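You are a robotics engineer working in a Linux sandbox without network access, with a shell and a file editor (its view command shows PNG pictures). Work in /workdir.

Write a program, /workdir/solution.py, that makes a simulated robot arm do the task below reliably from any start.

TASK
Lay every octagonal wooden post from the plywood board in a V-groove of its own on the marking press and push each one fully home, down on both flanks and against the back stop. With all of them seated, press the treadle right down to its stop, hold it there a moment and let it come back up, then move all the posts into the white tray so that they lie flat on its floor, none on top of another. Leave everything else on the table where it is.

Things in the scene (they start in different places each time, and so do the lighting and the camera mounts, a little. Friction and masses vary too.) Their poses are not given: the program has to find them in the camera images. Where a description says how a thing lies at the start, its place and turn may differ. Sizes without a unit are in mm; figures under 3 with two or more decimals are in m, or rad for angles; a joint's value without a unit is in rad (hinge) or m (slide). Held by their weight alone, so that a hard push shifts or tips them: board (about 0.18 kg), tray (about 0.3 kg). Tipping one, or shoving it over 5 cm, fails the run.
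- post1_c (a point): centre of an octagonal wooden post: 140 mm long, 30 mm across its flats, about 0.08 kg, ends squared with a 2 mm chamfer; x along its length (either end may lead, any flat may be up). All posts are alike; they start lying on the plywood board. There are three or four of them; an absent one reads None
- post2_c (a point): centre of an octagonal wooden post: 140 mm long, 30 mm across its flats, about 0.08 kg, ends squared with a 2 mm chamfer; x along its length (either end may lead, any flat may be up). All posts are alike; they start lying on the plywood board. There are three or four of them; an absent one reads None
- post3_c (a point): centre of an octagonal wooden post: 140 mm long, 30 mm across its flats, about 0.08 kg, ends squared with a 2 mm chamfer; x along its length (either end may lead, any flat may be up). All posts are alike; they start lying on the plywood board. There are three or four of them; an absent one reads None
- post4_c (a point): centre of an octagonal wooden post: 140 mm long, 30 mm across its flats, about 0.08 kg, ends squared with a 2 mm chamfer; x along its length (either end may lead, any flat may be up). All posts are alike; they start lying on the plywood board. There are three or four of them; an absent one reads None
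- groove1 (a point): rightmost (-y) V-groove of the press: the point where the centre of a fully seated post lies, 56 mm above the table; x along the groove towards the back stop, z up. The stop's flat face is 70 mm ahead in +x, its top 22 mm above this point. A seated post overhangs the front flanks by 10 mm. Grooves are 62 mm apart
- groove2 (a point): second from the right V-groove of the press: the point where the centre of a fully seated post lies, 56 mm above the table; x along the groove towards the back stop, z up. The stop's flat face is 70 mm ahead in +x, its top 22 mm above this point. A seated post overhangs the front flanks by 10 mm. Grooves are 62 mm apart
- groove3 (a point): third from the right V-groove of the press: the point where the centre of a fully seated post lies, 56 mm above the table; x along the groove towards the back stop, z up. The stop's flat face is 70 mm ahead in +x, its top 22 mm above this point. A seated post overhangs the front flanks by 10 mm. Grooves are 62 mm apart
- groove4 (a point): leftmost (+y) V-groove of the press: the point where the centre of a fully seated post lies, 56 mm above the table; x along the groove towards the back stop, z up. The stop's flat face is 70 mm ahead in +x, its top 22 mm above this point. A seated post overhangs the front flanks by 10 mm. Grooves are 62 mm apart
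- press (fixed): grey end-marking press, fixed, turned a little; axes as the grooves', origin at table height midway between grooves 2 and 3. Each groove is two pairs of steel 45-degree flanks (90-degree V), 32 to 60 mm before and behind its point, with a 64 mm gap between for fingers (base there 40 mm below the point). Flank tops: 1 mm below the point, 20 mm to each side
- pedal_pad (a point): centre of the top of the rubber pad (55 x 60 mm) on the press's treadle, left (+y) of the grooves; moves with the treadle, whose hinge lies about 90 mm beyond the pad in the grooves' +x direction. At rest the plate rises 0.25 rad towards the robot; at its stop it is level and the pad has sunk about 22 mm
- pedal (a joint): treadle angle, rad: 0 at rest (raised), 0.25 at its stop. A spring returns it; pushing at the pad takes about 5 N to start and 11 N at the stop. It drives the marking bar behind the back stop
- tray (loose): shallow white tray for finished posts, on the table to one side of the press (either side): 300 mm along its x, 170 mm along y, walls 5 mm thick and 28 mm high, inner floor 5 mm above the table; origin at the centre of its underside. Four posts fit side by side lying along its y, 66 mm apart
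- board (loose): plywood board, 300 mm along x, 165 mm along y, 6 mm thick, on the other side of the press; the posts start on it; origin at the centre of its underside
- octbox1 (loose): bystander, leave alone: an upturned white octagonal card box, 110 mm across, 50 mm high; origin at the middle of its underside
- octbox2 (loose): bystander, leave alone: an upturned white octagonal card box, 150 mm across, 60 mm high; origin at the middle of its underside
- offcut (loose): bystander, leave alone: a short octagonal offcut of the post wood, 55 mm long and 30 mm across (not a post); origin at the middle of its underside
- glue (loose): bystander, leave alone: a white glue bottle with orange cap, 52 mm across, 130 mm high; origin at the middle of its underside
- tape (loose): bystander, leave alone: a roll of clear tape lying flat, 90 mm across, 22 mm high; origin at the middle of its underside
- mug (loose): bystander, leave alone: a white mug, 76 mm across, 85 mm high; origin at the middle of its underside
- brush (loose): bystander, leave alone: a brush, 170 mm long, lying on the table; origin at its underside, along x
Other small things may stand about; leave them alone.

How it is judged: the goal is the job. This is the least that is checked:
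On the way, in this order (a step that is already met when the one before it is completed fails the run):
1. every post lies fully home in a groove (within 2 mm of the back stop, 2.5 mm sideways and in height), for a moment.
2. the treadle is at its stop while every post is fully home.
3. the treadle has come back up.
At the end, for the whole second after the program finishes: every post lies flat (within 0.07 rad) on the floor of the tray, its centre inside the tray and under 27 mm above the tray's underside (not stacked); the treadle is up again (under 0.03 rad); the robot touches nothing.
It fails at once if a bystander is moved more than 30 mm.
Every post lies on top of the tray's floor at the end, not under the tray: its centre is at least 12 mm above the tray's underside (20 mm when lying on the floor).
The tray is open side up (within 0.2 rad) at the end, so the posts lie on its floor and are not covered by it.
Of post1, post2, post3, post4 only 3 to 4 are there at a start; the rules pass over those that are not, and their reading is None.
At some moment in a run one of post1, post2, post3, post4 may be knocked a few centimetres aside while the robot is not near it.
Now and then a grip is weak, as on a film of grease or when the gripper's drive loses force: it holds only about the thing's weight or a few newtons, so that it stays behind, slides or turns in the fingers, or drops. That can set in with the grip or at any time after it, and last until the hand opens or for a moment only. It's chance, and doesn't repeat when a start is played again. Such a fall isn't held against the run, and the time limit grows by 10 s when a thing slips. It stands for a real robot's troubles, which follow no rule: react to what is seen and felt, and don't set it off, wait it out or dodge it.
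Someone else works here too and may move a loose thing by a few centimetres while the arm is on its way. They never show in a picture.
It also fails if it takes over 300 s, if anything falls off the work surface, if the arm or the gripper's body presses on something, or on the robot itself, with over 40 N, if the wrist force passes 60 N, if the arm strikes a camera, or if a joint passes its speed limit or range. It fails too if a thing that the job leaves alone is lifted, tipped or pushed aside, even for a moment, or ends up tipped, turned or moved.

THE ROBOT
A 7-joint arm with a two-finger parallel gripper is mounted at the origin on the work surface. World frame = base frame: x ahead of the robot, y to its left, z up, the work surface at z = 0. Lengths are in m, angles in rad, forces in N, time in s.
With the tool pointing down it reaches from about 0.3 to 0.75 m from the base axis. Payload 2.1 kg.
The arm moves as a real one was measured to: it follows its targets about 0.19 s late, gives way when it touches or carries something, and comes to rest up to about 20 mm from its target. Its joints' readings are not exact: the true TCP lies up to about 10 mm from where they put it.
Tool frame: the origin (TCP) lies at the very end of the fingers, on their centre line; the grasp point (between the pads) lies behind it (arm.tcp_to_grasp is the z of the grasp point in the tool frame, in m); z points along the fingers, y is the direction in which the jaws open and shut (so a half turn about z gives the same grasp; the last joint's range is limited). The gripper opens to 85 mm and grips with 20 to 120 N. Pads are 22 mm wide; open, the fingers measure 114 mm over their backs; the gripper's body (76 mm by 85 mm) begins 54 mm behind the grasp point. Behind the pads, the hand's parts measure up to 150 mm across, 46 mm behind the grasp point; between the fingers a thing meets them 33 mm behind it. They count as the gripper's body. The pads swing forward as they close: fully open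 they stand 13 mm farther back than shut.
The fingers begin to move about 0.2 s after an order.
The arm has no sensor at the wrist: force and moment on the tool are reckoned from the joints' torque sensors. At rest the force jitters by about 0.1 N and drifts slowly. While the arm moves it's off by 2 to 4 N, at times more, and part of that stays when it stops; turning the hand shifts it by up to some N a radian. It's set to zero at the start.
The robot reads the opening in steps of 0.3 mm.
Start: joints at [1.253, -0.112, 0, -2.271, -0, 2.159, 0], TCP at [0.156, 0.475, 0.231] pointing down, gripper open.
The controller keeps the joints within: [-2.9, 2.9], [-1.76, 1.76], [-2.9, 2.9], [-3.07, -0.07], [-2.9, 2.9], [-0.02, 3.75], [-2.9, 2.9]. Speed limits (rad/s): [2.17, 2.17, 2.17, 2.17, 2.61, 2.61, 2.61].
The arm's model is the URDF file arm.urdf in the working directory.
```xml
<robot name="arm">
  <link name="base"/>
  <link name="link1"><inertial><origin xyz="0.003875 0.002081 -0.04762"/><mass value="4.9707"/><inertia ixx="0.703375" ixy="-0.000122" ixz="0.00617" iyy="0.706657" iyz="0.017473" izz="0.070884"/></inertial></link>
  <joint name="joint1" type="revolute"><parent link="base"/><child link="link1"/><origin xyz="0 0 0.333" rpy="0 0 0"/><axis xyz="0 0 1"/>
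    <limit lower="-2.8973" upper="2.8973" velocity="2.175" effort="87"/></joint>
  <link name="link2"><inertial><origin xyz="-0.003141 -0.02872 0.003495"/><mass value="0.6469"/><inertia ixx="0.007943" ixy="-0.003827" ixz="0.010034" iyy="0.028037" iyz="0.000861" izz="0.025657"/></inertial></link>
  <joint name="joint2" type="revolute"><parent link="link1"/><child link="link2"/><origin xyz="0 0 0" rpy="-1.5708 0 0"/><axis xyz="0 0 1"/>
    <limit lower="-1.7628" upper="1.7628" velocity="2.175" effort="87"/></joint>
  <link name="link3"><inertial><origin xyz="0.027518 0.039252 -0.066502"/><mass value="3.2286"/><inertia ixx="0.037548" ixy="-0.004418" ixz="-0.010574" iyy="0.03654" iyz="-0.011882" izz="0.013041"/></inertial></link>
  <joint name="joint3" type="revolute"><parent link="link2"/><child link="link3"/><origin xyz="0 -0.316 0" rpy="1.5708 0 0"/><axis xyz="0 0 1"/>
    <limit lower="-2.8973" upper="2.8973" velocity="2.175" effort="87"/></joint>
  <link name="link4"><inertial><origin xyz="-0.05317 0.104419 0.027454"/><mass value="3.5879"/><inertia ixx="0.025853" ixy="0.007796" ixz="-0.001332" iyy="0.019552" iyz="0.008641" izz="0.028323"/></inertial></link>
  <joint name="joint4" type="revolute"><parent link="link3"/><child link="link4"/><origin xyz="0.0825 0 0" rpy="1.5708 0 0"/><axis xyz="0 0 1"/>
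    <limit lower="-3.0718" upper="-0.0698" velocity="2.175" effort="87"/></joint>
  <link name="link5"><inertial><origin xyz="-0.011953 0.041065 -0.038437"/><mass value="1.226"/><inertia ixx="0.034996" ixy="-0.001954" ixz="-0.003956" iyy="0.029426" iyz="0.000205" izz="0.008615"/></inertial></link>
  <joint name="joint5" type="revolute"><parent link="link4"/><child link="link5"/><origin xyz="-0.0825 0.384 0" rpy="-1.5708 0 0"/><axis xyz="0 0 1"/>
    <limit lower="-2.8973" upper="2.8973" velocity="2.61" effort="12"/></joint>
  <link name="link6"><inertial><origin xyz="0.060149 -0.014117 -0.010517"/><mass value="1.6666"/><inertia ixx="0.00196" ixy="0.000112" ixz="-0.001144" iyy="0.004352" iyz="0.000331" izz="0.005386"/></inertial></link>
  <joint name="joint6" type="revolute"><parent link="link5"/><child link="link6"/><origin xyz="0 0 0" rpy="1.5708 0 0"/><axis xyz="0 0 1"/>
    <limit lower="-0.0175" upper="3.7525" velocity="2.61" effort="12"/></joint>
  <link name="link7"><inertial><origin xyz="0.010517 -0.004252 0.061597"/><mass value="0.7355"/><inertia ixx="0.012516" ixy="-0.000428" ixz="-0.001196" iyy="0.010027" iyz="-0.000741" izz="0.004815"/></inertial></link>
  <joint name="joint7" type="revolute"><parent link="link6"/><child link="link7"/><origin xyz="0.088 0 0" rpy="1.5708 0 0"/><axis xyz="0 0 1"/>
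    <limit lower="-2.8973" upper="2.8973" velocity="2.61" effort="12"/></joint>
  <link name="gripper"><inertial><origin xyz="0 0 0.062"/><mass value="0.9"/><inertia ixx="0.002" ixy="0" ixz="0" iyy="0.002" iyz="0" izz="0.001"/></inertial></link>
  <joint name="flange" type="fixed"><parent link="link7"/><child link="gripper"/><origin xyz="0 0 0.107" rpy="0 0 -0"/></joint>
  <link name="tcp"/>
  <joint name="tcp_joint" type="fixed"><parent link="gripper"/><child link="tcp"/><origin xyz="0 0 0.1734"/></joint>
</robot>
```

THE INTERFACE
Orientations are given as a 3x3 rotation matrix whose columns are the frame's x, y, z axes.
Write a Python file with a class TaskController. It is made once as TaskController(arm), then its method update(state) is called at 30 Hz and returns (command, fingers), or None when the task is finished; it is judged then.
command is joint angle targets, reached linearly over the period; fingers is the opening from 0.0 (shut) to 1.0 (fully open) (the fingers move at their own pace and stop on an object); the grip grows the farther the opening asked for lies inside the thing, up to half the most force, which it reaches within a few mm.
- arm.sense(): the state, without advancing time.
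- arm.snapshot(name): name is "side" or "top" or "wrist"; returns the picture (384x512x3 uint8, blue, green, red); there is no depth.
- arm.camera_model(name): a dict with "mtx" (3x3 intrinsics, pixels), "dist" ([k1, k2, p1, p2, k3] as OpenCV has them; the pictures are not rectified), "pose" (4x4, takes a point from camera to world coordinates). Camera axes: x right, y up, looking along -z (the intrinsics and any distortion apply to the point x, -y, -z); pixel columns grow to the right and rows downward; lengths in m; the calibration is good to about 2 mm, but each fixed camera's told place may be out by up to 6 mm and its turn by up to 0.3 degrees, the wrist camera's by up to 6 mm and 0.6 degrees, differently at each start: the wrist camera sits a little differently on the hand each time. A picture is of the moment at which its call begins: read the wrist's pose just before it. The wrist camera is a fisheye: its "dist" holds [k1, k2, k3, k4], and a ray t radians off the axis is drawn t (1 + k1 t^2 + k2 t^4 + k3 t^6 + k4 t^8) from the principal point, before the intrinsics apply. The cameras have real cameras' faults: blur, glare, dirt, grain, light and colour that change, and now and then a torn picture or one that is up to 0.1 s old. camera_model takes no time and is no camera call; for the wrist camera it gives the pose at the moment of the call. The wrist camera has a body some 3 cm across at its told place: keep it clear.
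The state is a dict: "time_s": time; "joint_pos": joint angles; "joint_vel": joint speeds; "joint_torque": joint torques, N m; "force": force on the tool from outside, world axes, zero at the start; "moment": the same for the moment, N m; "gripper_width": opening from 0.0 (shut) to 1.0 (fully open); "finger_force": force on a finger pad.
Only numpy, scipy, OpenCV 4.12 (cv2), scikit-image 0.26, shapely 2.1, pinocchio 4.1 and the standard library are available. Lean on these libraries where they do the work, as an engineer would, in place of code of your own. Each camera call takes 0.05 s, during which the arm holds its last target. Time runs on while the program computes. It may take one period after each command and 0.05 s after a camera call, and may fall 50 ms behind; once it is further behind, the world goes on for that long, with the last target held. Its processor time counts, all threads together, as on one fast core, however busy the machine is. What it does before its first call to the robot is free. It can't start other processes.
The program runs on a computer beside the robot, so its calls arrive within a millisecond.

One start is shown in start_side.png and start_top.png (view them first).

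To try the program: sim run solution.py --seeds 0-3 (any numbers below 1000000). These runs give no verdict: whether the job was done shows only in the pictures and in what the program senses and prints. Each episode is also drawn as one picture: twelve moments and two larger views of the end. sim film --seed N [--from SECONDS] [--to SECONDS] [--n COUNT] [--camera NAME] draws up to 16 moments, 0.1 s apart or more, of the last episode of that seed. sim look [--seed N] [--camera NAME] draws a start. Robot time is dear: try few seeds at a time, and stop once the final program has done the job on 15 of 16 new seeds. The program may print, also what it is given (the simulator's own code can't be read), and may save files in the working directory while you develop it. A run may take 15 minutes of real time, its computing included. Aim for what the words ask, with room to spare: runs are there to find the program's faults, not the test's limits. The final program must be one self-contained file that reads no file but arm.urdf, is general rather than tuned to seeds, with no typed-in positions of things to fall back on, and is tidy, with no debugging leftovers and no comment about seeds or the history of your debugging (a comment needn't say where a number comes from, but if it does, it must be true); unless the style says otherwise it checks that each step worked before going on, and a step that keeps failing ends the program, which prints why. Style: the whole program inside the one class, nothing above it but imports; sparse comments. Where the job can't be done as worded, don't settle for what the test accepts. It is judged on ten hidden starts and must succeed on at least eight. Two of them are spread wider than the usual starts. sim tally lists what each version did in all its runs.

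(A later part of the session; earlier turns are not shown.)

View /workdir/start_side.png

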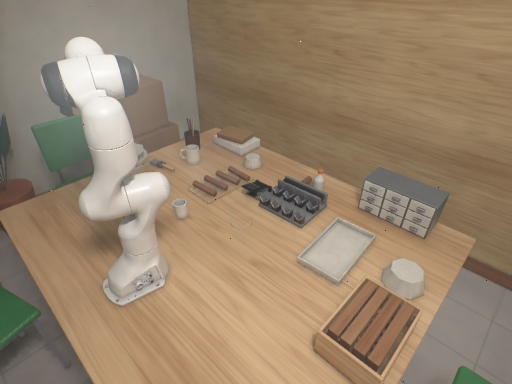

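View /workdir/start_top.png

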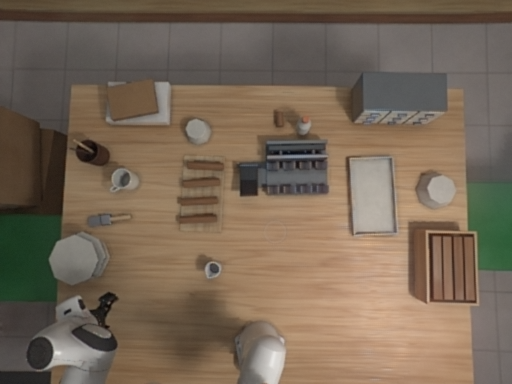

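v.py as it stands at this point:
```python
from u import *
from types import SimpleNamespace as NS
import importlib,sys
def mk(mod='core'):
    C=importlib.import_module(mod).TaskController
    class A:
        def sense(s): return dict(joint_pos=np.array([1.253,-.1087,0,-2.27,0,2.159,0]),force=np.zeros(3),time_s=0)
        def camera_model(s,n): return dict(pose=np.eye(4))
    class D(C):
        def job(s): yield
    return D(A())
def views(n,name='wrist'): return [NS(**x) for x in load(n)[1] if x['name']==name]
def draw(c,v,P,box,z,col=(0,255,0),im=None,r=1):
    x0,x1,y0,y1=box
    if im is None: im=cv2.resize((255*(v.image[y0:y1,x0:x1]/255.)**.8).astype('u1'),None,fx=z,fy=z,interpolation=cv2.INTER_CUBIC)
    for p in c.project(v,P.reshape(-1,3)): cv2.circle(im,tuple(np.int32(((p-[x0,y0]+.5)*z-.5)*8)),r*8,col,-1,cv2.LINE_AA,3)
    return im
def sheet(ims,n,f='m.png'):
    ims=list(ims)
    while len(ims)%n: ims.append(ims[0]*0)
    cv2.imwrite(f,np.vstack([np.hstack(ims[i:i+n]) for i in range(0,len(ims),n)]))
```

```bash
cd /workdir; cat > solution.py <<'E'
from collections import deque
from types import SimpleNamespace

import cv2
import numpy as np
import pinocchio as pin
from shapely import LineString, Point, affinity, box, union_all


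class TaskController:
    """Poses are (x, y, z, yaw, pitch, roll) in the world as the joint readings put it; trailing zeros may be left out."""

    class Setback(Exception):
        """A step went wrong and can be tried again."""

    class Stop(Exception):
        """The job cannot go on."""

    DT = 1 / 30
    # Stiffness, damping and friction of the arm, fitted to its logged motion.
    JOINT_K = np.array([40, 30, 50, 25, 35, 25, 10])
    JOINT_D = np.array([4, 6, 5, 5, 3, 2, 1])
    FLANGE_K = np.repeat([377, 14.3], 3)
    FLANGE_D = np.repeat([33, 1.8], 3)
    FRICTION = np.array([.74, 1.1, 0, .9, .6, .8, .43])
    TORQUE_BIAS = np.array([.04, -.07, 0, -.24, 0, .03, .08])

    OPEN = .085
    GRIP_DEPTH = .011  # from the TCP up to a held post's axis
    CARRY = .115
    # Shapes, each in its own frame.
    GROOVES = (-.093, -.031, .031, .093)
    SEAT = .056
    PAD = np.array([-.033, .185, .061])
    SLOTS = (-.093, -.031, .031, .093)
    PRESS_OUTLINE = np.array([(-62, -118), (138, -118), (138, 118), (55, 118), (55, 222), (-68, 222), (-68, 150),
                              (-35, 150), (-35, 118), (-62, 118)]) / 1000
    TRAY_OUTLINE = np.array([(-150, -85), (150, -85), (150, 85), (-150, 85)]) / 1000
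    POST_OUTLINE = np.array([(-70, -16), (70, -16), (70, 16), (-70, 16)]) / 1000
    POST_CORNERS = np.array([(x, r * np.cos(a), r * np.sin(a)) for a in np.pi / 8 * np.arange(1, 16, 2)
                             for x, r in ((-.07, .0141), (-.068, .01624), (.068, .01624), (.07, .0141))])

    def __init__(self, arm):
        cv2.setNumThreads(1)
        self.model = pin.buildModelFromUrdf("arm.urdf")
        self.data = self.model.createData()
        self.tcp, self.flange = self.model.getFrameId("tcp"), self.model.getFrameId("gripper")
        self.press_edges, self.treadle_edges = self.press_model()
        self.arm = arm
        self.state = arm.sense()
        self.q = self.state["joint_pos"].copy()
        self.mount = np.linalg.inv(self.fk(self.q)) @ arm.camera_model("wrist")["pose"]
        self.ref = self.here()
        self.past = deque([self.q] * 6, 6)
        self.forces = deque([self.state["force"]], 3)
        self.trim, self.sliding = np.zeros(7), np.zeros(7)
        self.held_axes, self.push = np.ones(6), np.zeros(3)
        self.opening, self.holding = self.OPEN, False
        self.press = self.tray = self.board = self.source = None
        self.posts, self.count, self.setbacks = [], 3, 0
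        self.steps = self.job()

    def update(self, state):
        self.state = state
        self.forces.append(state["force"])
        try:
            if state["time_s"] > 297:
                raise self.Stop("out of time")
            next(self.steps)
        except StopIteration:
            return None
        except (self.Stop, self.Setback) as why:
            self.say(f"stopped: {why}")
            return None
        return self.servo(), self.opening / self.OPEN

    def say(self, text):
        print(f"{self.state['time_s']:5.1f} s  {text}")

    # ---- The job ----

    def job(self):
        yield from self.survey()
        for _ in range(3):
            yield from self.load()
            yield from self.attempt(self.tread())
            if (yield from self.marked()):
                break
        else:
            raise self.Stop("the treadle could not be worked with every post home")
        yield from self.unload()
        self.say(f"done: {self.count} posts marked and in the tray")

    def survey(self):
        self.locate_from_above()
        frames = []
        for i, _ in enumerate(self.move(self.press_viewpoint() + [0, 0, .04, 0, 0])):
            if i % 8 == 0:
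                frames.append(self.arm.snapshot("wrist"))
            yield
        self.calibrate(np.mean(frames, 0))
        for _ in range(3):
            yield from self.wait(.3)
            if self.find_press(self.picture("wrist"), (.024, .024, .012, .07)):
                break
        else:
            raise self.Stop("the wrist camera cannot make out the press")
        yield from self.look_over(self.board)
        self.count = int(np.clip(len(self.posts), 3, 4))
        self.say(f"{len(self.posts)} posts found")

    def load(self):
        nudges = 0
        while True:
            loose = [p for p in self.posts if self.groove_of(p) is None]
            if loose:
                yield from self.transfer(loose, self.seat)
                continue
            yield from self.inspect_press()
            seated = [p for p in self.posts if self.groove_of(p) is not None]
            self.count = max(self.count, len(seated))
            short = [p for p in seated if not self.is_home(p, .001)]
            if len(seated) < len(self.posts):
                continue
            if len(seated) < self.count:
                yield from self.search()
            elif short and nudges < 2:
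                nudges += 1
                for post in short:
                    yield from self.attempt(self.nudge(post))
            elif all(self.is_home(p, .002) for p in seated):
                return
            else:
                self.setback("a post will not go home")
                yield from self.transfer([p for p in seated if not self.is_home(p, .002)], self.seat)

    def marked(self):
        yield from self.inspect_press()
        return self.trodden and self.treadle_up and sum(self.is_home(p, .002) for p in self.posts) >= self.count

    def unload(self):
        while True:
            left = [p for p in self.posts if not self.in_tray(p)]
            if left:
                astray = [p for p in self.posts if self.in_tray(p) and not self.in_slot(p) and self.grasp(p).room > 0]
                yield from self.transfer(astray or left, self.lay)
                continue
            yield from self.look_over(self.tray)
            if all(map(self.in_tray, self.posts)):
                if len(self.posts) >= self.count:
                    return
                yield from self.search()

    def search(self):
        self.setback("a post is missing")
        places = [self.ref, self.press, self.board, self.tray]
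        places += [(p[0] + dx, p[1]) for dx in (-.16, .14) for p in places[1:]]
        for place in places:
            yield from self.look_over(place)
            if len(self.posts) >= self.count:
                return

    def setback(self, why):
        self.say(why)
        self.setbacks += 1
        if self.setbacks > 14:
            raise self.Stop(f"too many setbacks, the last: {why}")

    def attempt(self, step):
        try:
            yield from step
        except self.Setback as why:
            self.setback(why)
            yield from self.recover()

    def transfer(self, posts, deliver):
        def carry():
            yield from self.pick(max(posts, key=lambda p: self.grasp(p).merit))
            yield from deliver()
        yield from self.attempt(carry())

    def recover(self):
        self.relax()
        spot = self.ref.copy()
        if self.holding:
            try:
                yield from self.rise()
                yield from self.travel(np.r_[self.source[:2], self.CARRY + .04, self.source[3:]])
                yield from self.move(self.source, .06, touch=5)
            except self.Setback:
                self.relax()
            spot = self.ref.copy()
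        if self.opening == 0:
            yield from self.jaws(.042)
        yield from self.look_over(spot)

    # ---- Handling ----

    def pick(self, post):
        for _ in range(4):
            plan = self.grasp(post)
            self.opening = max(plan.opening, .055)
            yield from self.travel(plan.hover)
            yield from self.look()
            was, post = post, min(self.posts, key=lambda p: np.linalg.norm(p[:2] - post[:2]), default=None)
            if post is None or np.linalg.norm(post[:2] - was[:2]) > .05 or not any(post is p for p in self.seen):
                self.posts = [p for p in self.posts if p is not was]
                raise self.Setback("the post is no longer there")
            plan = self.grasp(post)
            if np.linalg.norm(plan.hover[:2] - self.ref[:2]) < .012 and abs(plan.hover[3] - self.ref[3]) < .15:
                break
        self.opening = plan.opening
        yield from self.move(plan.hover)
        yield from self.jaws(plan.opening)
        if plan.room < 0:
            yield from self.rake(plan)
        if (yield from self.move(plan.pose, .07, touch=6)) and self.ref[2] > plan.pose[2] + .007:
            raise self.Setback("the fingers met something on the way down")
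        self.source = plan.centred
        self.opening = 0
        yield from self.move(np.r_[plan.centred[:2], self.ref[2:]])
        yield from self.jaws(0)
        self.posts = [p for p in self.posts if p is not post]
        if not .027 < self.width() < .036:
            raise self.Setback("the jaws did not close on a post")
        self.holding = True
        self.grip = self.pose_of(np.linalg.inv(self.frame(self.here())) @ self.frame(plan.post))
        self.grip[[1, 3, 5]] = 0
        yield from self.rise()
        self.check_grip(self.picture("wrist"))

    def rake(self, plan):
        """Drag a post away from what it lies against, with one fingertip on its bevel."""
        yield from self.jaws(.06)
        side = self.frame(plan.centred)[:3, 1] * plan.free_side
        start = plan.centred + np.r_[side * .0185, 0, 0]
        yield from self.move(np.r_[start[:2], plan.hover[2], start[3:]])
        yield from self.move(start + [0, 0, .012, 0, 0], .03, touch=3)
        yield from self.move(self.ref + np.r_[side * .022, 0, 0], .03, touch=10)
        raise self.Setback("moved a post to make room for the fingers")

    def hand_for(self, target):
        """The hand pose that puts the held post at target."""
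        grip = self.grip.copy()
        grip[4] *= abs(grip[4]) > .04
        return self.pose_of(self.frame(target) @ np.linalg.inv(self.frame(grip)))[:5]

    def seat(self):
        groove = None
        for _ in range(4):
            was, groove = groove, self.free_groove()
            if groove == was:
                break
            yield from self.travel(self.hand_for(self.on_press(-.008, groove, self.SEAT + .05)))
            yield from self.look()
        goal = self.hand_for(self.on_press(-.006, groove, self.SEAT + .002))
        yield from self.move(np.r_[goal[:2], self.ref[2], goal[3:]])
        if (yield from self.move(goal, .07, touch=6)) and self.ref[2] > goal[2] + .007:
            raise self.Setback("the post met something above the groove")
        ahead = self.frame(self.press)[:3, 0]
        self.held_axes = np.array([0, 0, 0, 1, 1, 0])
        yield from self.lean(self.ref - [0, 0, .003, 0, 0], (0, 0, -2), .3)
        yield from self.lean(self.ref + np.r_[ahead * .008, 0, 0], ahead * 9 - (0, 0, 3), .7)
        yield from self.wait(.3)
        yield from self.lean(self.here(), ahead * 3 - (0, 0, 1), .3)
        yield from self.release(self.on_press(0, groove, self.SEAT))

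    def release(self, post):
        self.holding = False
        self.posts.append(post)
        self.opening = .044
        yield from self.wait(.2)
        yield from self.lean(self.ref, (0, 0, 0), .2)
        yield from self.jaws(.044)
        self.held_axes = np.ones(6)
        yield from self.rise()

    def nudge(self, post):
        """Push a post that lies in its groove against the stop, with the shut fingers on its end."""
        x, groove = self.within(self.press, post)[0], self.groove_of(post)
        self.opening = 0
        yield from self.travel(self.on_press(x - .092, groove, .1)[:5])
        yield from self.jaws(0)
        if (yield from self.move(self.on_press(x - .092, groove, .049)[:5], .08, touch=6)):
            raise self.Setback("the fingers met something in front of the groove")
        self.held_axes = np.array([0, 1, 1, 1, 1, 1])
        yield from self.move(self.on_press(-.081, groove, .049)[:5], .03)
        yield from self.lean(self.ref, self.frame(self.press)[:3, 0] * 9, .5)
        yield from self.wait(.4)
        yield from self.lean(self.on_press(-.092, groove, .049)[:5], (0, 0, 0), .5)
        self.held_axes = np.ones(6)
        yield from self.rise()

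    def tread(self):
        self.trodden = False
        self.opening = 0
        pad = self.on_press(*self.PAD)[:5]
        yield from self.travel(pad + [0, 0, .012, 0, 0])
        yield from self.jaws(0)
        rest = self.force()[2]
        self.held_axes = np.array([0, 1, 0, 1, 1, 1])
        yield from self.lean(self.on_press(*(self.PAD - (.004, 0, .024)))[:5], (0, 0, -17), 1.4)
        yield from self.wait(.5)
        before = self.here()[2]
        yield from self.lean(self.ref, (0, 0, -24), .4)
        yield from self.wait(1)
        sunk, give, load = pad[2] - self.here()[2], before - self.here()[2], self.force()[2] - rest
        self.say(f"treadle down {sunk * 1000:.1f} mm under {load:.1f} N, the last 7 N moved it {give * 1000:.1f} mm")
        yield from self.lean(pad + [0, 0, .012, 0, 0], (0, 0, 0), 1.4)
        self.held_axes = np.ones(6)
        if sunk < .016 or give > .003 or load < 14:
            raise self.Setback("the treadle did not reach its stop")
        self.trodden = True

    def lay(self):
        for _ in range(4):
            goal = self.hand_for(self.free_slot())
            near = np.linalg.norm(goal[:2] - self.ref[:2]) < .012 and abs(goal[3] - self.ref[3]) < .15
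            if near and self.ref[2] < self.CARRY - .02:
                break
            top = max([self.tray[2] + .028] + [p[2] + .015 + .07 * abs(p[4]) for p in self.posts
                                               if np.linalg.norm(p[:2] - goal[:2]) < .1])
            yield from self.travel(goal + [0, 0, top - self.tray[2] + .02, 0, 0])
            yield from self.look()
        if not self.tray_seen:
            raise self.Setback("the wrist camera cannot make out the tray")
        slot = self.free_slot()
        yield from self.move(np.r_[goal[:2], self.ref[2], goal[3:]])
        if (yield from self.move(goal - [0, 0, .002, 0, 0], .06, touch=5)) and self.ref[2] > goal[2] + .008:
            raise self.Setback("the post met something above the tray's floor")
        self.held_axes = np.array([1, 1, 0, 1, 1, 1])
        yield from self.release(slot)

    # ---- Where things are, and where they fit ----

    def on_press(self, x, y, z):
        return np.r_[self.place(self.press, np.array([x, y, z])), self.press[3], 0, 0]

    def within(self, base, post):
        """A post's pose in another thing's frame."""
        T = np.linalg.inv(self.frame(base)) @ self.frame(post)
        return self.pose_of(T if T[0, 0] > 0 else T @ self.frame((0, 0, 0, np.pi)))

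    def groove_of(self, post):
        x, y, z, yaw, pitch, _ = self.within(self.press, post)
        groove = min(self.GROOVES, key=lambda g: abs(g - y))
        if -.025 < x < .006 and abs(y - groove) < .005 and abs(z - self.SEAT) < .007 and max(abs(yaw), abs(pitch)) < .07:
            return groove
        return None

    def is_home(self, post, tolerance):
        groove, (x, y, *_) = self.groove_of(post), self.within(self.press, post)
        return groove is not None and x > -tolerance and abs(y - groove) < .0025

    def in_tray(self, post):
        ends = self.place(self.within(self.tray, post), np.array([(-.07, 0, 0), (.07, 0, 0)]))
        return bool((np.abs(ends[:, :2]) < (.14, .083)).all() and ends[:, 2].max() < .03)

    def in_slot(self, post):
        x, _, _, yaw, *_ = self.within(self.tray, post)
        return abs(np.cos(yaw)) < .15 and min(abs(x - s) for s in self.SLOTS) < .01

    def shadow(self, pose, shape):
        return affinity.translate(affinity.rotate(shape, pose[3], (0, 0), True), *pose[:2])

    def body(self, post):
        return self.shadow(post, box(-.07, -.015, .07, .015))

    def room_for(self, pose):
        return min((self.body(pose).distance(self.body(p)) for p in self.posts), default=1)

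    def free_groove(self):
        order = self.GROOVES[::1 if self.within(self.press, self.board)[1] > 0 else -1]
        groove = max(order, key=lambda g: min(self.room_for(self.on_press(0, g, 0)), .02))
        if self.room_for(self.on_press(0, groove, 0)) < .005:
            raise self.Setback("no groove is free")
        return groove

    def free_slot(self):
        def slot(x):
            centre = self.place(self.tray, np.array([x, 0, .02]))
            return self.facing(np.r_[centre, self.tray[3] + np.pi / 2, 0, 0])
        for x in self.SLOTS:
            if self.room_for(slot(x)) > .018:
                return slot(x)
        best = max(map(slot, np.arange(-.11, .111, .004)), key=self.room_for)
        if self.room_for(best) < .006:
            raise self.Setback("no room in the tray")
        return best

    def facing(self, pose):
        """The same post with the end leading that points away from the robot."""
        pose = np.r_[pose, 0, 0][:6]
        turns = np.round((np.arctan2(pose[1], pose[0]) - pose[3]) / np.pi)
        pose[3] += turns * np.pi
        pose[4] *= (-1) ** turns
        return pose

    def obstacles(self, but):
        """Footprints and heights of the known things."""
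        press = [(box(x, g - .024, x + .028, g + .024), .055) for g in self.GROOVES for x in (-.06, .032)]
        press += [(box(.07, -.118, .138, .118), .078), (box(-.068, .15, .06, .222), .068), (box(-.062, -.118, .07, .15), .016)]
        walls = box(-.15, -.085, .15, .085) - box(-.145, -.08, .145, .08)
        return ([(self.shadow(self.press, shape), self.press[2] + h) for shape, h in press]
                + [(self.shadow(self.tray, walls), self.tray[2] + .028)]
                + [(self.body(p), p[2] + .015 + .07 * abs(p[4])) for p in self.posts if p is not but])

    def grasp(self, post):
        """The place along a post, nearest its middle, at which both fingers have room."""
        things, post = self.obstacles(post), self.facing(post)
        pitch = np.clip(post[4], -.4, .4)
        plans = []
        for shift in (0, -.012, .012, -.024, .024, -.04, .04):
            centre = self.place(post, np.array([shift, 0, 0]))
            centred = np.r_[self.place([*centre, post[3], pitch], np.array([0, 0, -self.GRIP_DEPTH])), post[3], pitch]
            gaps = []
            for side in (1, -1):
                lane = self.shadow(centred, box(-.014, side * .0155, .014, side * .07))
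                flank = self.shadow(centred, LineString([(-.014, side * .015), (.014, side * .015)]))
                gaps.append(min([.05] + [flank.distance(lane & shape) - .006 * (top > centred[2] + .033)
                                         for shape, top in things if top > centred[2] + .002 and lane.intersects(shape)]))
            left, right = np.clip((np.array(gaps) - .009) / 2, .0015, .011)
            hand = self.shadow(centred, box(-.025, -.055, .025, .055))
            clear = max([centre[2] + .036] + [top + .015 for shape, top in things if hand.intersects(shape)])
            pose = centred + np.r_[self.frame(centred)[:3, 1] * (left - right) / 2, 0, 0]
            room = min(gaps) - .011
            plans.append(SimpleNamespace(
                post=post, pose=pose, centred=centred, hover=np.r_[pose[:2], clear, pose[3:]], room=room,
                opening=.03 + left + right, free_side=1 if gaps[0] > gaps[1] else -1,
                merit=min(room, .008) - .1 * abs(shift) + .3 * max(post[2] - .062, 0) + .1 * abs(pitch) + .001 * max(gaps)))
            if room > .008:
                break
        return max(plans, key=lambda plan: plan.merit)

    # ---- Motion ----

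    @staticmethod
    def frame(pose):
        p = np.zeros(6)
        p[:len(pose)] = pose
        T = np.eye(4)
        T[:3, :3], T[:3, 3] = pin.rpy.rpyToMatrix(p[5], p[4], p[3]), p[:3]
        return T

    @staticmethod
    def pose_of(T):
        return np.r_[T[:3, 3], pin.rpy.matrixToRpy(T[:3, :3])[::-1]]

    def place(self, pose, points):
        T = self.frame(pose)
        return points @ T[:3, :3].T + T[:3, 3]

    def fk(self, q):
        pin.framesForwardKinematics(self.model, self.data, q)
        return self.data.oMf[self.tcp].homogeneous.copy()

    def jacobian(self, q, frame):
        return pin.computeFrameJacobian(self.model, self.data, q, frame, pin.LOCAL_WORLD_ALIGNED)

    @staticmethod
    def twist(goal, T):
        return np.r_[goal[:3, 3] - T[:3, 3], pin.log3(goal[:3, :3] @ T[:3, :3].T)]

    def joint_step(self, q, twist):
        J = self.jacobian(q, self.tcp)
        J[:, 2] = 0
        return J.T @ np.linalg.solve(J @ J.T + 1e-4 * np.eye(6), twist)

    def ik(self, pose):
        goal, q = self.frame([*pose, np.pi]), self.q.copy()
        for _ in range(40):
            error = self.twist(goal, self.fk(q))
            if np.abs(error).max() < 1e-6:
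                break
            step = self.joint_step(q, error)
            q += step * min(1, .4 / np.abs(step).max())
        return q

    def here(self):
        return self.pose_of(self.fk(self.state["joint_pos"]))[:5]

    def width(self):
        return self.state["gripper_width"] * self.OPEN

    def force(self):
        return np.mean(self.forces, 0)

    def servo(self):
        """Joint targets that make the soft arm follow self.ref and exert self.push."""
        self.q = self.ik(self.ref)
        self.past.append(self.q)
        q0, q1, q2 = list(self.past)[-3:]
        v, a = (q2 - q0) / (2 * self.DT), np.clip((q2 - 2 * q1 + q0) / self.DT ** 2, -6, 6)
        T = self.fk(self.state["joint_pos"])
        axes = np.kron(np.eye(2), T[:3, :3])
        due = self.fk(.75 * self.past[1] + .25 * self.past[0])
        error = self.joint_step(self.state["joint_pos"], axes @ (self.held_axes * (axes.T @ self.twist(due, T))))
        self.trim = np.clip(self.trim + self.DT * np.clip(error, -.02, .02), -.05, .05)
        self.sliding = np.clip(self.sliding + self.DT * (1000 * v + 200 * error), -1, 1)
        J = self.jacobian(q1, self.flange)
        K = np.diag(self.JOINT_K) + J.T * self.FLANGE_K @ J
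        D = np.diag(self.JOINT_D) + J.T * self.FLANGE_D @ J
        weight = pin.computeGeneralizedGravity(self.model, self.data, q1).copy()
        torque = (pin.rnea(self.model, self.data, q1, v, a) - .96 * weight + .045 * a + D @ v + self.TORQUE_BIAS
                  + self.FRICTION * self.sliding + self.jacobian(q1, self.tcp)[:3].T @ self.push)
        return q1 + self.trim + np.linalg.solve(K, torque)

    def tick(self):
        yield
        if self.holding and self.width() < .022:
            self.holding = False
            raise self.Setback("the post slipped from the fingers")

    def wait(self, seconds):
        for _ in range(round(seconds / self.DT)):
            yield from self.tick()

    def ease(self, seconds):
        n = int(np.ceil(seconds / self.DT))
        u = np.arange(1, n + 1) / n
        return u ** 3 * (10 - 15 * u + 6 * u * u)

    def move(self, goal, speed=.3, touch=None):
        """Go straight to goal. With touch, stop at that force against the motion and return whether it was met."""
        start, rest = self.ref, self.force()
        q = self.ik(goal)
        if ((q < self.model.lowerPositionLimit + .1) | (q > self.model.upperPositionLimit - .1)).any() \
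                or np.abs(self.twist(self.frame([*goal, np.pi]), self.fk(q))).max() > .001:
            raise self.Setback("a place is out of reach")
        way = goal[:3] - start[:3]
        length = np.linalg.norm(way)
        seconds = max(length / speed, 2.6 * length ** .5, 1.25 * np.abs(q - self.q).max(), 1.2 * abs(goal[3] - start[3]) ** .5, .2)
        for u in np.r_[self.ease(seconds), [1] * (6 if touch else 0)]:
            self.ref = start + (goal - start) * u
            yield from self.tick()
            felt = self.force() - rest
            if touch and -felt @ way > touch * length:
                self.ref = np.r_[self.here()[:3], self.ref[3:]]
                return True
            if np.linalg.norm(felt) > 22:
                raise self.Setback("the hand ran into something")
        return False

    def lean(self, goal, push, seconds):
        start, was = self.ref, self.push
        for u in self.ease(seconds):
            self.ref, self.push = start + (goal - start) * u, was + (np.array(push) - was) * u
            yield from self.tick()

    def relax(self):
        self.push, self.held_axes = np.zeros(3), np.ones(6)
        if np.linalg.norm(self.here()[:3] - self.ref[:3]) > .005 and np.abs(self.state["joint_vel"]).max() < .1:
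            self.ref = np.r_[self.here()[:3], self.ref[3:]]

    def rise(self, height=0):
        height = max(height, self.CARRY + self.press[2])
        if self.ref[2] < height - .002:
            yield from self.move(np.r_[self.ref[:2], height, self.ref[3:]])

    def travel(self, goal):
        if np.linalg.norm(goal[:2] - self.ref[:2]) > .012 or abs(goal[3] - self.ref[3]) > .15:
            yield from self.rise()
            yield from self.move(np.r_[goal[:2], max(goal[2], self.CARRY + self.press[2]), goal[3:]])
        if np.abs(goal - self.ref).max() > 1e-4 and (yield from self.move(goal, .15, touch=9)):
            raise self.Setback("the hand met something below it")

    def jaws(self, opening):
        self.opening = opening
        widths = deque(maxlen=5)
        for _ in range(60):
            widths.append(self.width())
            gripping = opening == 0 and self.state["finger_force"] > 0.3
            if abs(widths[-1] - opening) < .0015 or (gripping and len(widths) == 5 and np.ptp(widths) < .0005):
                return
            yield from self.tick()

    # ---- Looking ----

    def press_viewpoint(self):
        return self.on_press(.04, .02, .15)[:5]

    def inspect_press(self):
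        self.opening = self.OPEN
        yield from self.travel(self.press_viewpoint())
        yield from self.jaws(self.OPEN)
        yield from self.look()

    def look_over(self, place):
        yaw = np.clip(place[1] - self.press[1], -.15, .15) / .15 * np.pi / 2
        spot = np.array(place[:2]) + .035 * np.array([np.cos(yaw), np.sin(yaw)])
        spot *= np.clip(np.linalg.norm(spot), .35, .76) / np.linalg.norm(spot)
        yield from self.rise()
        self.opening = self.OPEN
        yield from self.travel(np.r_[spot, .17, yaw, 0])
        yield from self.look()

    def look(self):
        """Bring what is known of the grip, the press, the tray and the posts up to date."""
        yield from self.wait(.3)
        view = self.picture("wrist")
        if self.holding:
            self.check_grip(view)
            post = self.pose_of(view.hand @ self.frame((0, 0, 0, 0, 0, np.pi)) @ self.frame(self.grip))
            self.hide(view, self.place(post, self.POST_CORNERS * 1.06))
        if np.linalg.norm(view.hand[:2, 3] - self.press[:2]) < .13:
            self.find_press(view)
        self.tray_seen = np.linalg.norm(view.hand[:2, 3] - self.tray[:2]) < .2 and self.find_tray(view)
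        centre = (view.pose[:2, 3] + view.hand[:2, 3]) / 2
        reach = min(.24, view.pose[2, 3] * .8)
        self.seen = self.find_posts(view, centre, reach)

        def outdated(post):
            axis = self.place(post, np.outer(np.linspace(-.07, .07, 9), (1, 0, 0)))
            in_view = np.abs(post[:2] - centre).max() < reach - .06 and self.visible(view, axis).mean() > .85
            return in_view or any(self.same(post, p, .025) for p in self.seen)
        self.posts = self.seen + [p for p in self.posts if not outdated(p)]

    def picture(self, name):
        """The median of three pictures, which drops a torn or stale one."""
        camera, state = self.arm.camera_model(name), self.arm.sense()
        a, b, c = (self.arm.snapshot(name) for _ in range(3))
        view = SimpleNamespace(name=name, image=np.maximum(np.minimum(a, b), np.minimum(np.maximum(a, b), c)),
                               mtx=camera["mtx"], dist=camera["dist"], pose=camera["pose"],
                               hand=self.fk(state["joint_pos"]), width=state["gripper_width"] * self.OPEN)
        return self.prepare(view)

    def prepare(self, view):
        blue, green, red = cv2.split(np.log(cv2.GaussianBlur(view.image.astype("f4"), (0, 0), .6) + 30))
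        view.tones = cv2.merge([(blue + green + red) / 3, 2 * (red - blue)])
        view.redness = red - 1.5 * green + .5 * blue
        view.hidden = np.zeros(red.shape, "u1")
        if view.name == "wrist":
            view.pose = view.hand @ self.mount
            for part in self.gripper_parts(view.width):
                self.hide(view, np.array(part) @ view.hand[:3, :3].T + view.hand[:3, 3])
        return view

    def hide(self, view, points):
        cv2.fillConvexPoly(view.hidden, cv2.convexHull(np.int32(self.project(view, points).round())), 1)

    def visible(self, view, points):
        u, v = np.int32(self.project(view, points) + .5).T
        return (u > 8) & (u < 504) & (v > 8) & (v < 376) & (view.hidden[v.clip(0, 383), u.clip(0, 511)] == 0)

    @staticmethod
    def project(view, points):
        rays = (points.reshape(-1, 3) - view.pose[:3, 3]) @ view.pose[:3, :3] * (1, -1, -1)
        rays[:, 2] = np.maximum(rays[:, 2], 1e-3)
        if view.name == "wrist":
            pixels = cv2.fisheye.distortPoints((rays[:, :2] / rays[:, 2:])[None], view.mtx, view.dist)
        else:
            pixels = cv2.projectPoints(rays, np.zeros(3), np.zeros(3), view.mtx, view.dist)[0]
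        return pixels.reshape(*points.shape[:-1], 2)

    def plan_view(self, view, layer, centre, half, z, step):
        """A layer of the picture laid out on a level grid, NaN where it is hidden."""
        corner = np.array(centre[:2]) - half
        x, y = np.meshgrid(*(c + np.arange(0, 2 * h, step) for c, h in zip(corner, half)))
        pixels = self.project(view, np.dstack([x, y, np.full_like(x, z)])).astype("f4")
        layer = np.where(view.hidden, np.float32("nan"), layer)
        return cv2.remap(layer, pixels, None, cv2.INTER_LINEAR, borderValue=np.nan), corner

    def match(self, plan, step, outline, yaws, rim):
        """For each yaw and place, the mean inside the outline less the mean in a rim around it."""
        r = int((np.linalg.norm(outline, axis=1).max() + rim) / step) + 2
        scores = []
        for yaw in yaws:
            inside = np.zeros((2 * r + 1, 2 * r + 1), "u1")
            corners = outline @ self.frame((0, 0, 0, yaw))[:2, :2].T / step + r
            cv2.fillPoly(inside, [np.int32(corners * 16)], 1, shift=4)
            ring = (cv2.distanceTransform(1 - inside, cv2.DIST_L2, 3) <= rim / step) & (inside == 0)
            kernel = np.float32(inside / inside.sum() - ring / ring.sum())
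            scores.append(cv2.filter2D(plan, -1, kernel, borderType=cv2.BORDER_CONSTANT))
        return np.array(scores)

    @staticmethod
    def best(scores, corner, step, yaws):
        k, row, column = np.unravel_index(scores.argmax(), scores.shape)
        return np.r_[corner + step * np.array([column, row]), 0, yaws[k], 0, 0], scores.max()

    def greyness(self, view, centre, half, step):
        warmth, corner = self.plan_view(view, view.tones[..., 1], centre, half, .03, step)
        grey, wood = np.nanpercentile(warmth, (6, 75))
        return np.nan_to_num(np.clip((wood - warmth) / (wood - grey), 0, 1), nan=.4).astype("f4"), corner

    def locate_from_above(self):
        view, step = self.picture("top"), .005
        grey, corner = self.greyness(view, (.52, 0), (.4, .7), step)
        yaws = np.arange(-.7, .71, .05)
        self.press, press_score = self.best(self.match(grey, step, self.PRESS_OUTLINE, yaws, .02), corner, step, yaws)
        outline = self.PRESS_OUTLINE @ self.frame(self.press)[:2, :2].T + self.press[:2]
        cv2.fillPoly(grey, [np.int32((outline - corner) / step)], 0)
        yaws = np.arange(-1.56, 1.57, .06)
        self.tray, tray_score = self.best(self.match(grey, step, self.TRAY_OUTLINE, yaws, .02), corner, step, yaws)
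        if min(press_score, tray_score) < .25:
            raise self.Stop("the top camera does not show the press and the tray")
        side = -np.sign(self.tray[1] - self.press[1])
        centre = (self.press[0] - .04, self.press[1] + side * .32)
        bars = [pose for pose, _ in self.red_bars(view, centre, (.27, .19))][:3]
        if not bars:
            raise self.Stop("the top camera shows no posts")
        spots = np.array(bars)[:, :2]
        self.board = np.r_[(spots.min(0) + spots.max(0)) / 2, 0, 0, 0, 0]

    def red_bars(self, view, centre, half):
        """Places where something post-shaped is redder than what is round it, best first."""
        step, yaws = .003, np.arange(0, np.pi, np.pi / 24)
        red, corner = self.plan_view(view, view.redness, centre, half, .03, step)
        red = np.nan_to_num(np.clip(red - np.nanmedian(red), -.03, .2))
        scores = self.match(red, step, self.POST_OUTLINE, yaws, .01)
        offsets = corner + step * np.indices(red.shape)[::-1].transpose(1, 2, 0)
        for _ in range(7):
            pose, score = self.best(scores, corner, step, yaws)
            if score < .015:
                return
            yield pose, score
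            along, across = np.abs((offsets - pose[:2]) @ self.frame(pose)[:2, :2]).transpose(2, 0, 1)
            for k, yaw in enumerate(yaws):
                sine = abs(np.sin(yaw - pose[3]))
                if sine < .6:
                    scores[k][(along < .115) & (across < .02 + .04 * sine)] = 0

    def same(self, a, b, distance):
        x, y, _, yaw, *_ = self.within(a, b)
        return abs(x) < .09 and abs(y) < distance and abs(yaw) < .4

    def find_posts(self, view, centre, reach):
        eye, found = view.pose[:3, 3], []
        for bar, _ in self.red_bars(view, centre, (reach, reach)):
            over_press = self.shadow(self.press, box(-.1, -.14, .14, .24)).contains(Point(bar[:2]))
            heights = (.056, .078, .034, .016) if over_press else (.02, .045)
            fits = []
            for pitch in (0, -.25, .25):
                for z in self.press[2] + np.array(heights):
                    guess = np.r_[eye + (np.r_[bar[:2], .03] - eye) * (z - eye[2]) / (.03 - eye[2]), bar[3], pitch]
                    fits.append(self.fit_post(view, guess, (.02, .02, .006, .2, .1 if pitch else .004, .001),
                                              (.012, .012, 0, .1), .08 * bool(pitch)))
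                    if fits[-1][0] > .85:
                        break
                if not .3 < max(f[0] for f in fits) < .8:
                    break
            quality, post = max(fits, key=lambda f: f[0])
            if quality > .5 and self.is_post(view, post) and not any(self.same(post, p, .02) for p in found):
                found.append(post)
        return found

    def fit_post(self, view, guess, spread, search, handicap=0):
        def redder_inside(steps):
            steps = np.maximum(steps, 0)
            return steps / (steps + .02)
        pose, support, seen = self.fit(view, view.redness, redder_inside,
                                       lambda pose: self.silhouette(view, pose), guess, spread, search)
        return (np.mean(support[seen] > .25) if seen.mean() > .45 else 0) - handicap, pose

    def is_post(self, view, post):
        """Whether it is red all along, as the offcut is not."""
        axis = self.place(post, np.outer(np.linspace(-.06, .06, 25), (1, 0, 0)))
        axis = axis[self.visible(view, axis)]
        if len(axis) < 15:
            return False
        pixels = self.project(view, axis[None]).astype("f4")
        red = cv2.remap(view.redness, pixels, None, cv2.INTER_LINEAR) - np.median(view.redness[60:220:4, 100:400:4])
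        low, high = np.percentile(red, (20, 80))
        return low > max(.02, .4 * high)

    def check_grip(self, view):
        """Measure how the post lies in the fingers."""
        flip = self.frame((0, 0, 0, 0, 0, np.pi))
        eye = SimpleNamespace(**{**vars(view), "pose": flip @ self.mount})
        fits = [self.fit_post(eye, self.grip, (.01, .002, .003, .015, .02, .001), (.012,))]
        if fits[0][0] < .8:
            fits += [self.fit_post(eye, (x, 0, self.GRIP_DEPTH - .004, 0, pitch), (.02, .002, .005, .015, .1, .001), (.016,), .1)
                     for x in (0, -.028, .028) for pitch in (0, -.15, .15, -.35, .35, -.6, .6)]
        quality, grip = max(fits, key=lambda f: f[0])
        if quality < .45 or abs(grip[4]) > .45:
            raise self.Setback("the post has turned in the fingers")
        self.grip = grip

    def find_press(self, view, search=(.004, .004)):
        def any_edge(steps):
            size = np.linalg.norm(steps, axis=2)
            return size / (size + .12)
        view = SimpleNamespace(**{**vars(view), "hidden": view.hidden.copy()})
        for post in self.posts:
            self.hide(view, self.place(post, self.POST_CORNERS * 1.06))
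        edges = np.concatenate([self.treadle_edges, self.press_edges])
        pose, support, seen = self.fit(view, view.tones, any_edge, lambda _: edges, np.r_[self.press[:4], 0, 0],
                                       (.01, .01, .006, .03, .005, .005), search)
        n = len(self.treadle_edges)
        self.treadle_up = np.sum(support[:n] > .2) > .5 * seen[:n].sum()
        good = np.sum(support > .2) > max(40, .55 * seen.sum())
        if good:
            self.press = pose
        return good

    def find_tray(self, view):
        step, yaws = .004, self.tray[3] + np.arange(-.4, .41, .05)
        grey, corner = self.greyness(view, self.tray, (.24, .18), step)
        scores = self.match(grey, step, self.TRAY_OUTLINE, yaws, .016)
        guess = self.best(scores, corner, step, yaws)[0] + (0, 0, self.press[2], 0, 0, 0)
        corners = np.c_[self.TRAY_OUTLINE, [.028] * 4]
        rim = self.along(zip(corners, np.roll(corners, -1, 0)), .008)

        def greyer_inside(steps):
            size = np.maximum(.5 * steps[..., 0] - steps[..., 1], 0)
            return size / (size + .1)
        pose, support, seen = self.fit(view, view.tones, greyer_inside, lambda _: rim, guess,
                                       (.02, .02, .005, .1, .004, .004), (.016, .016, .006, .06))
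        good = np.sum(support > .25) > max(25, .55 * seen.sum())
        if good:
            self.tray = pose
        return good

    def calibrate(self, image):
        """Shift the camera on the hand until the finger pads are where it sees them."""
        view = self.picture("wrist")
        view.image = image
        view = self.prepare(view)
        view.pose, view.hidden = self.mount, 0 * view.hidden
        lines, z = [], self.fingertip(view.width)
        for side in (-1, 1):
            face, back = side * view.width / 2, side * (view.width / 2 + .0072)
            outline = [(-.0105, back, z - .016), (-.0105, back, z), (-.0102, face, z), (.011, face, z),
                       (.011, face, z - (.028 if side > 0 else .012))][::side]
            lines += zip(outline, outline[1:])
        pads = self.along(lines, .0015)
        shift, support, _ = self.fit(view, view.tones[..., 0], lambda steps: np.tanh(np.maximum(-steps, 0) / .25),
                                     lambda _: pads, (0, 0, 0), (.01, .01, .01, .002, .001, .001), (.01, .01, .009))
        if support.mean() < .25:
            raise self.Stop("the wrist camera cannot make out the fingers")
        self.mount = np.linalg.inv(self.frame(shift)) @ self.mount

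    # ---- Edge models and their fitting ----

    @staticmethod
    def along(lines, spacing):
        """Points spread along lines, each paired with one just ahead of it."""
        pairs = []
        for a, b in np.array(list(lines), float):
            length = np.linalg.norm(b - a)
            n = max(1, round(length / spacing))
            points = a + np.outer((np.arange(n) + .5) / n, b - a)
            pairs.append(np.stack([points, points + (b - a) * 1e-4 / length], 1))
        return np.concatenate(pairs)

    def press_model(self):
        lines = [[(70, -115, 78), (70, 115, 78)], [(82, -115, 78), (82, 115, 78)], [(-62, -118, 16), (-62, 118, 16)]]
        for side in (-1, 1):
            lines += [[(70, side * 115, 78), (82, side * 115, 78)], [(-28, side * 118, 16), (20, side * 118, 16)]]
            for y in np.multiply(self.GROOVES, 1000):
                for ends in ((-60, -32), (32, 60)):
                    lines += [[(x, y + side * dy, z) for x in ends] for dy, z in ((20, 55), (24, 50.5))]
                    lines += [[(x, y + side * 20, 55), (x, y, 35)] for x in ends]
        treadle = [(45, 150.3, 36.7), (-68, 150.3, 65.5), (-68, 220.5, 65.5), (45, 220.5, 36.7)]
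        treadle = np.divide(treadle, 1000)
        return self.along(np.divide(lines, 1000), .008), self.along(zip(treadle, treadle[1:]), .008)

    def fingertip(self, width):
        return -.013 * (max(width, 0) / self.OPEN) ** 2.4

    def gripper_parts(self, width):
        """Convex pieces that cover the gripper, in the tool frame."""
        w, z = width / 2, self.fingertip(width)
        yield [(x, side * y, h) for side in (-1, 1) for x, y, h in ((-.02, .025, -.072), (-.035, .05, -.1), (.1, .15, -.12))]
        pad = ((.0125, w - .0015, z + .001), (.0125, w + .009, z + .001), (.0125, w - .0015, z - .04), (.0125, w + .022, z - .034))
        links = ((.014, w + .001, z - .04), (.013, w + .036, z - .04), (.018, .075, -.1), (.02, .003, -.1))
        for side in (-1, 1):
            for part in (pad, links):
                yield [(k * x, side * y, h) for k in (-1, 1) for x, y, h in part]

    def silhouette(self, view, post):
        rays = (self.place(post, self.POST_CORNERS) - view.pose[:3, 3]) @ view.pose[:3, :3]
        flat = rays[:, :2] / np.maximum(-rays[:, 2:], 1e-3)
        corners = self.POST_CORNERS[cv2.convexHull(np.float32(flat), returnPoints=False)[:, 0]]
        return self.along(zip(corners, np.roll(corners, -1, 0)), .004)

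    def profiles(self, view, layer, pairs, reach):
        """How the layer steps from left to right across each edge point, every half pixel out to reach."""
        pixels = self.project(view, pairs)
        ahead = pixels[:, 1] - pixels[:, 0]
        ahead /= np.linalg.norm(ahead, axis=1, keepdims=True) + 1e-12
        right = np.c_[-ahead[:, 1], ahead[:, 0]]
        offsets = np.arange(-reach - .5, reach + .6, .5)
        grid = pixels[:, :1] + offsets[:, None] * right[:, None]
        values = sum(cv2.remap(layer, np.float32(grid + k * ahead[:, None]), None, cv2.INTER_LINEAR,
                               borderMode=cv2.BORDER_REPLICATE) for k in (-1.2, 0, 1.2)) / 3
        return pixels[:, 0], right, offsets[1:-1], values[:, :-2] - values[:, 2:]

    def fit(self, view, layer, strength, edges, guess, spread, search):
        """Pull a rigid edge model onto the picture: two grid searches, then robust least squares.
        Returns the pose and, for each edge point, its support and whether it is in sight."""
        guess = np.r_[guess, 0, 0, 0][:6]
        pose, prior, search = guess.copy(), np.array(spread) ** -2., np.array(search)
        for blur in (None, None, 2.5, 1.5, 1, 1):
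            pairs = edges(pose)
            seen = self.visible(view, self.place(pose, pairs[:, 0]))
            support = np.zeros(len(seen))
            if seen.sum() < 8:
                return pose, support, seen
            pairs = pairs[seen]
            pixels, right, offsets, steps = self.profiles(view, layer, self.place(pose, pairs), 6 if blur else 26)
            edge, rows = strength(steps), np.arange(len(pairs))
            nudged = np.array([self.place(pose + d, pairs[:, 0]) for d in np.eye(6) * 1e-5])
            J = ((self.project(view, nudged) - pixels) * right).sum(2).T / 1e-5
            if not blur:
                J = J[:, :len(search)]
                counts = np.ceil(search * np.sqrt((J ** 2).mean(0)) / 1.3).astype(int)
                trials = np.stack(np.meshgrid(*map(np.linspace, -search, search, 2 * counts + 1)), -1).reshape(-1, len(search))
                index = np.int32(trials @ J.T * 2 + len(offsets) / 2).clip(0, len(offsets) - 1)
                pose[:len(search)] += trials[cv2.GaussianBlur(edge, (9, 1), 1.6)[rows, index].sum(1).argmax()]
                search = search / 3
                continue
            k = (edge * np.exp(-.5 * (offsets / (1.5 * blur)) ** 2)).argmax(1).clip(2, len(offsets) - 3)
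            near = k[:, None] + np.arange(-2, 3)
            peak = edge[rows[:, None], near] ** 2 + 1e-9
            miss, step = (peak * offsets[near]).sum(1) / peak.sum(1), np.zeros(6)
            for _ in range(4):
                weights = edge[rows, k] / (1 + ((miss - J @ step) / (.6 * blur)) ** 2)
                step = np.linalg.solve(J.T * weights @ J + np.diag(prior), J.T @ (weights * miss) + prior * (guess - pose))
            pose += step
        support[seen] = edge[rows, k] * (np.abs(miss - J @ step) < 1.2)
        return pose, support, seen
E
cat > dev.txt <<'E'

import pickle, glob, time
Base = TaskController
class TaskController(Base):
    def __init__(s, arm):
        np.set_printoptions(precision=1, suppress=True, linewidth=200)
        s.log=[]; s.shots=[]; s.ev=[]
        super().__init__(arm)
    def picture(s, n):
        v=super().picture(n)
        s.shots.append(dict({k:getattr(v,k) for k in 'name image mtx dist pose hand width'.split()}, t=s.state['time_s'], mount=s.mount, press=s.press, tray=s.tray, board=s.board, posts=list(s.posts), holding=s.holding, grip=getattr(s,'grip',None), kind='pic')); return v
    def calibrate(s,im):
        m=s.mount; super().calibrate(im); s.shots[-1]['avg']=im; s.note('mount',(s.mount-m)[:3,3]*1000)
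    def note(s,*a):
        s.ev.append('%5.1f '%s.state['time_s']+' '.join(str(x) for x in a))
    def say(s,t): s.note('SAY',t); super().say(t)
    def look(s):
        try: yield from super().look()
        finally:
            s.shots[-1].update(kind='look',after=dict(press=s.press,tray=s.tray,posts=list(s.posts),seen=list(getattr(s,'seen',[])),grip=getattr(s,'grip',None)))
        s.note('look#%d'%(len(s.shots)-1),'at',s.ref*1000,'press',s.press*1000,'tray',s.tray[:4]*1000,s.tray_seen,'grip',s.grip[:5]*1000 if s.holding else '', 'known',len(s.posts))
        for p in s.seen:
            g=s.groove_of(p)
            s.note('     ',*(('groove',(s.within(s.press,p)[:5]-[0,g,.056,0,0])*1000) if g is not None else ('tray',s.within(s.tray,p)[:5]*1000) if s.in_tray(p) else ('loose',p[:5]*1000)))
    def nudge(s,p):
        s.say('nudge %s'%(s.within(s.press,p)*1000)); yield from super().nudge(p)
    def update(s, st):
        try: r=super().update(st)
        except Exception:
            import traceback; print(traceback.format_exc()); r=None
        if r is None:
            k=len(glob.glob('d/%s_*.pk'%TAG)); print('saved %s_%d'%(TAG,k))
            pickle.dump((s.log,s.shots),open('d/%s_%d.pk'%(TAG,k),'wb')); open('d/%s_%d.txt'%(TAG,k),'w').write('\n'.join(s.ev)+'\n'); return None
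        s.log.append((st,r[0].copy(),r[1],s.ref.copy(),s.q.copy(),s.trim.copy(),s.push.copy()))
        return r
E
cat > go.sh <<'E'
#!/bin/bash
cat solution.py dev.txt $3 > dev.py; echo "TAG='$1'" >> dev.py; sim run dev.py --seeds $2
E
chmod +x go.sh
cat > off.py <<'E'
from v import *
import time
c=mk('solution')
def conv(x): return NS(image=x['im'],mtx=x['cam']['mtx'],dist=x['cam']['dist'],pose=x['cam']['pose'],hand=x['T'],width=.085,name=x['name'])
ims=[]
for k in range(4):
    sh=load(f'a{k}')[1]; top=conv(sh[0]); W=[conv(x) for x in sh if x['name']=='wrist']
    c.mount=np.linalg.inv(W[0].hand)@W[0].pose
    c.picture=lambda n: c.prepare(top if n=='top' else NS(**vars(W[0])))
    t=time.time(); c.locate_from_above(); print(c.press,c.tray,c.board,time.time()-t)
    m=c.mount; c.calibrate(np.mean([w.image for w in W],0)); print((c.mount-m)[:3,3]*1000)
    c.posts=[]; print(c.find_press(c.prepare(W[2]),(.024,.024,.012,.07)),c.press)
    for i in (0,1,4,5):
        v=c.prepare(W[i]); t=time.time()
        if np.linalg.norm(v.hand[:2,3]-c.tray[:2])<.2: print('tray',c.find_tray(v),c.tray)
        P=c.find_posts(v,v.hand[:2,3],.24); print(np.array(P)[:,:5] if P else '',time.time()-t)
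E
python3 off.py
```

```text
[ 0.435 -0.06   0.    -0.05   0.     0.   ] [ 0.39 -0.31  0.    0.    0.    0.  ] [0.3575 0.3205 0.     0.     0.     0.    ] 0.23554301261901855
Traceback (most recent call last):
  File "/workdir/off.py", line 11, in <module>
    m=c.mount; c.calibrate(np.mean([w.image for w in W],0)); print((c.mount-m)[:3,3]*1000)
               ~~~~~~~~~~~^^^^^^^^^^^^^^^^^^^^^^^^^^^^^^^^^
  File "/workdir/solution.py", line 827, in calibrate
    shift, support, _ = self.fit(view, view.tones[..., 0], lambda steps: np.tanh(np.maximum(-steps, 0) / .25),
                        ~~~~~~~~^^^^^^^^^^^^^^^^^^^^^^^^^^^^^^^^^^^^^^^^^^^^^^^^^^^^^^^^^^^^^^^^^^^^^^^^^^^^^^
  File "/workdir/solution.py", line 910, in fit
    pose[:len(search)] += trials[cv2.GaussianBlur(edge, (9, 1), 1.6)[rows, index].sum(1).argmax()]
numpy._core._exceptions._UFuncOutputCastingError: Cannot cast ufunc 'add' output from dtype('float64') to dtype('int64') with casting rule 'same_kind'
```

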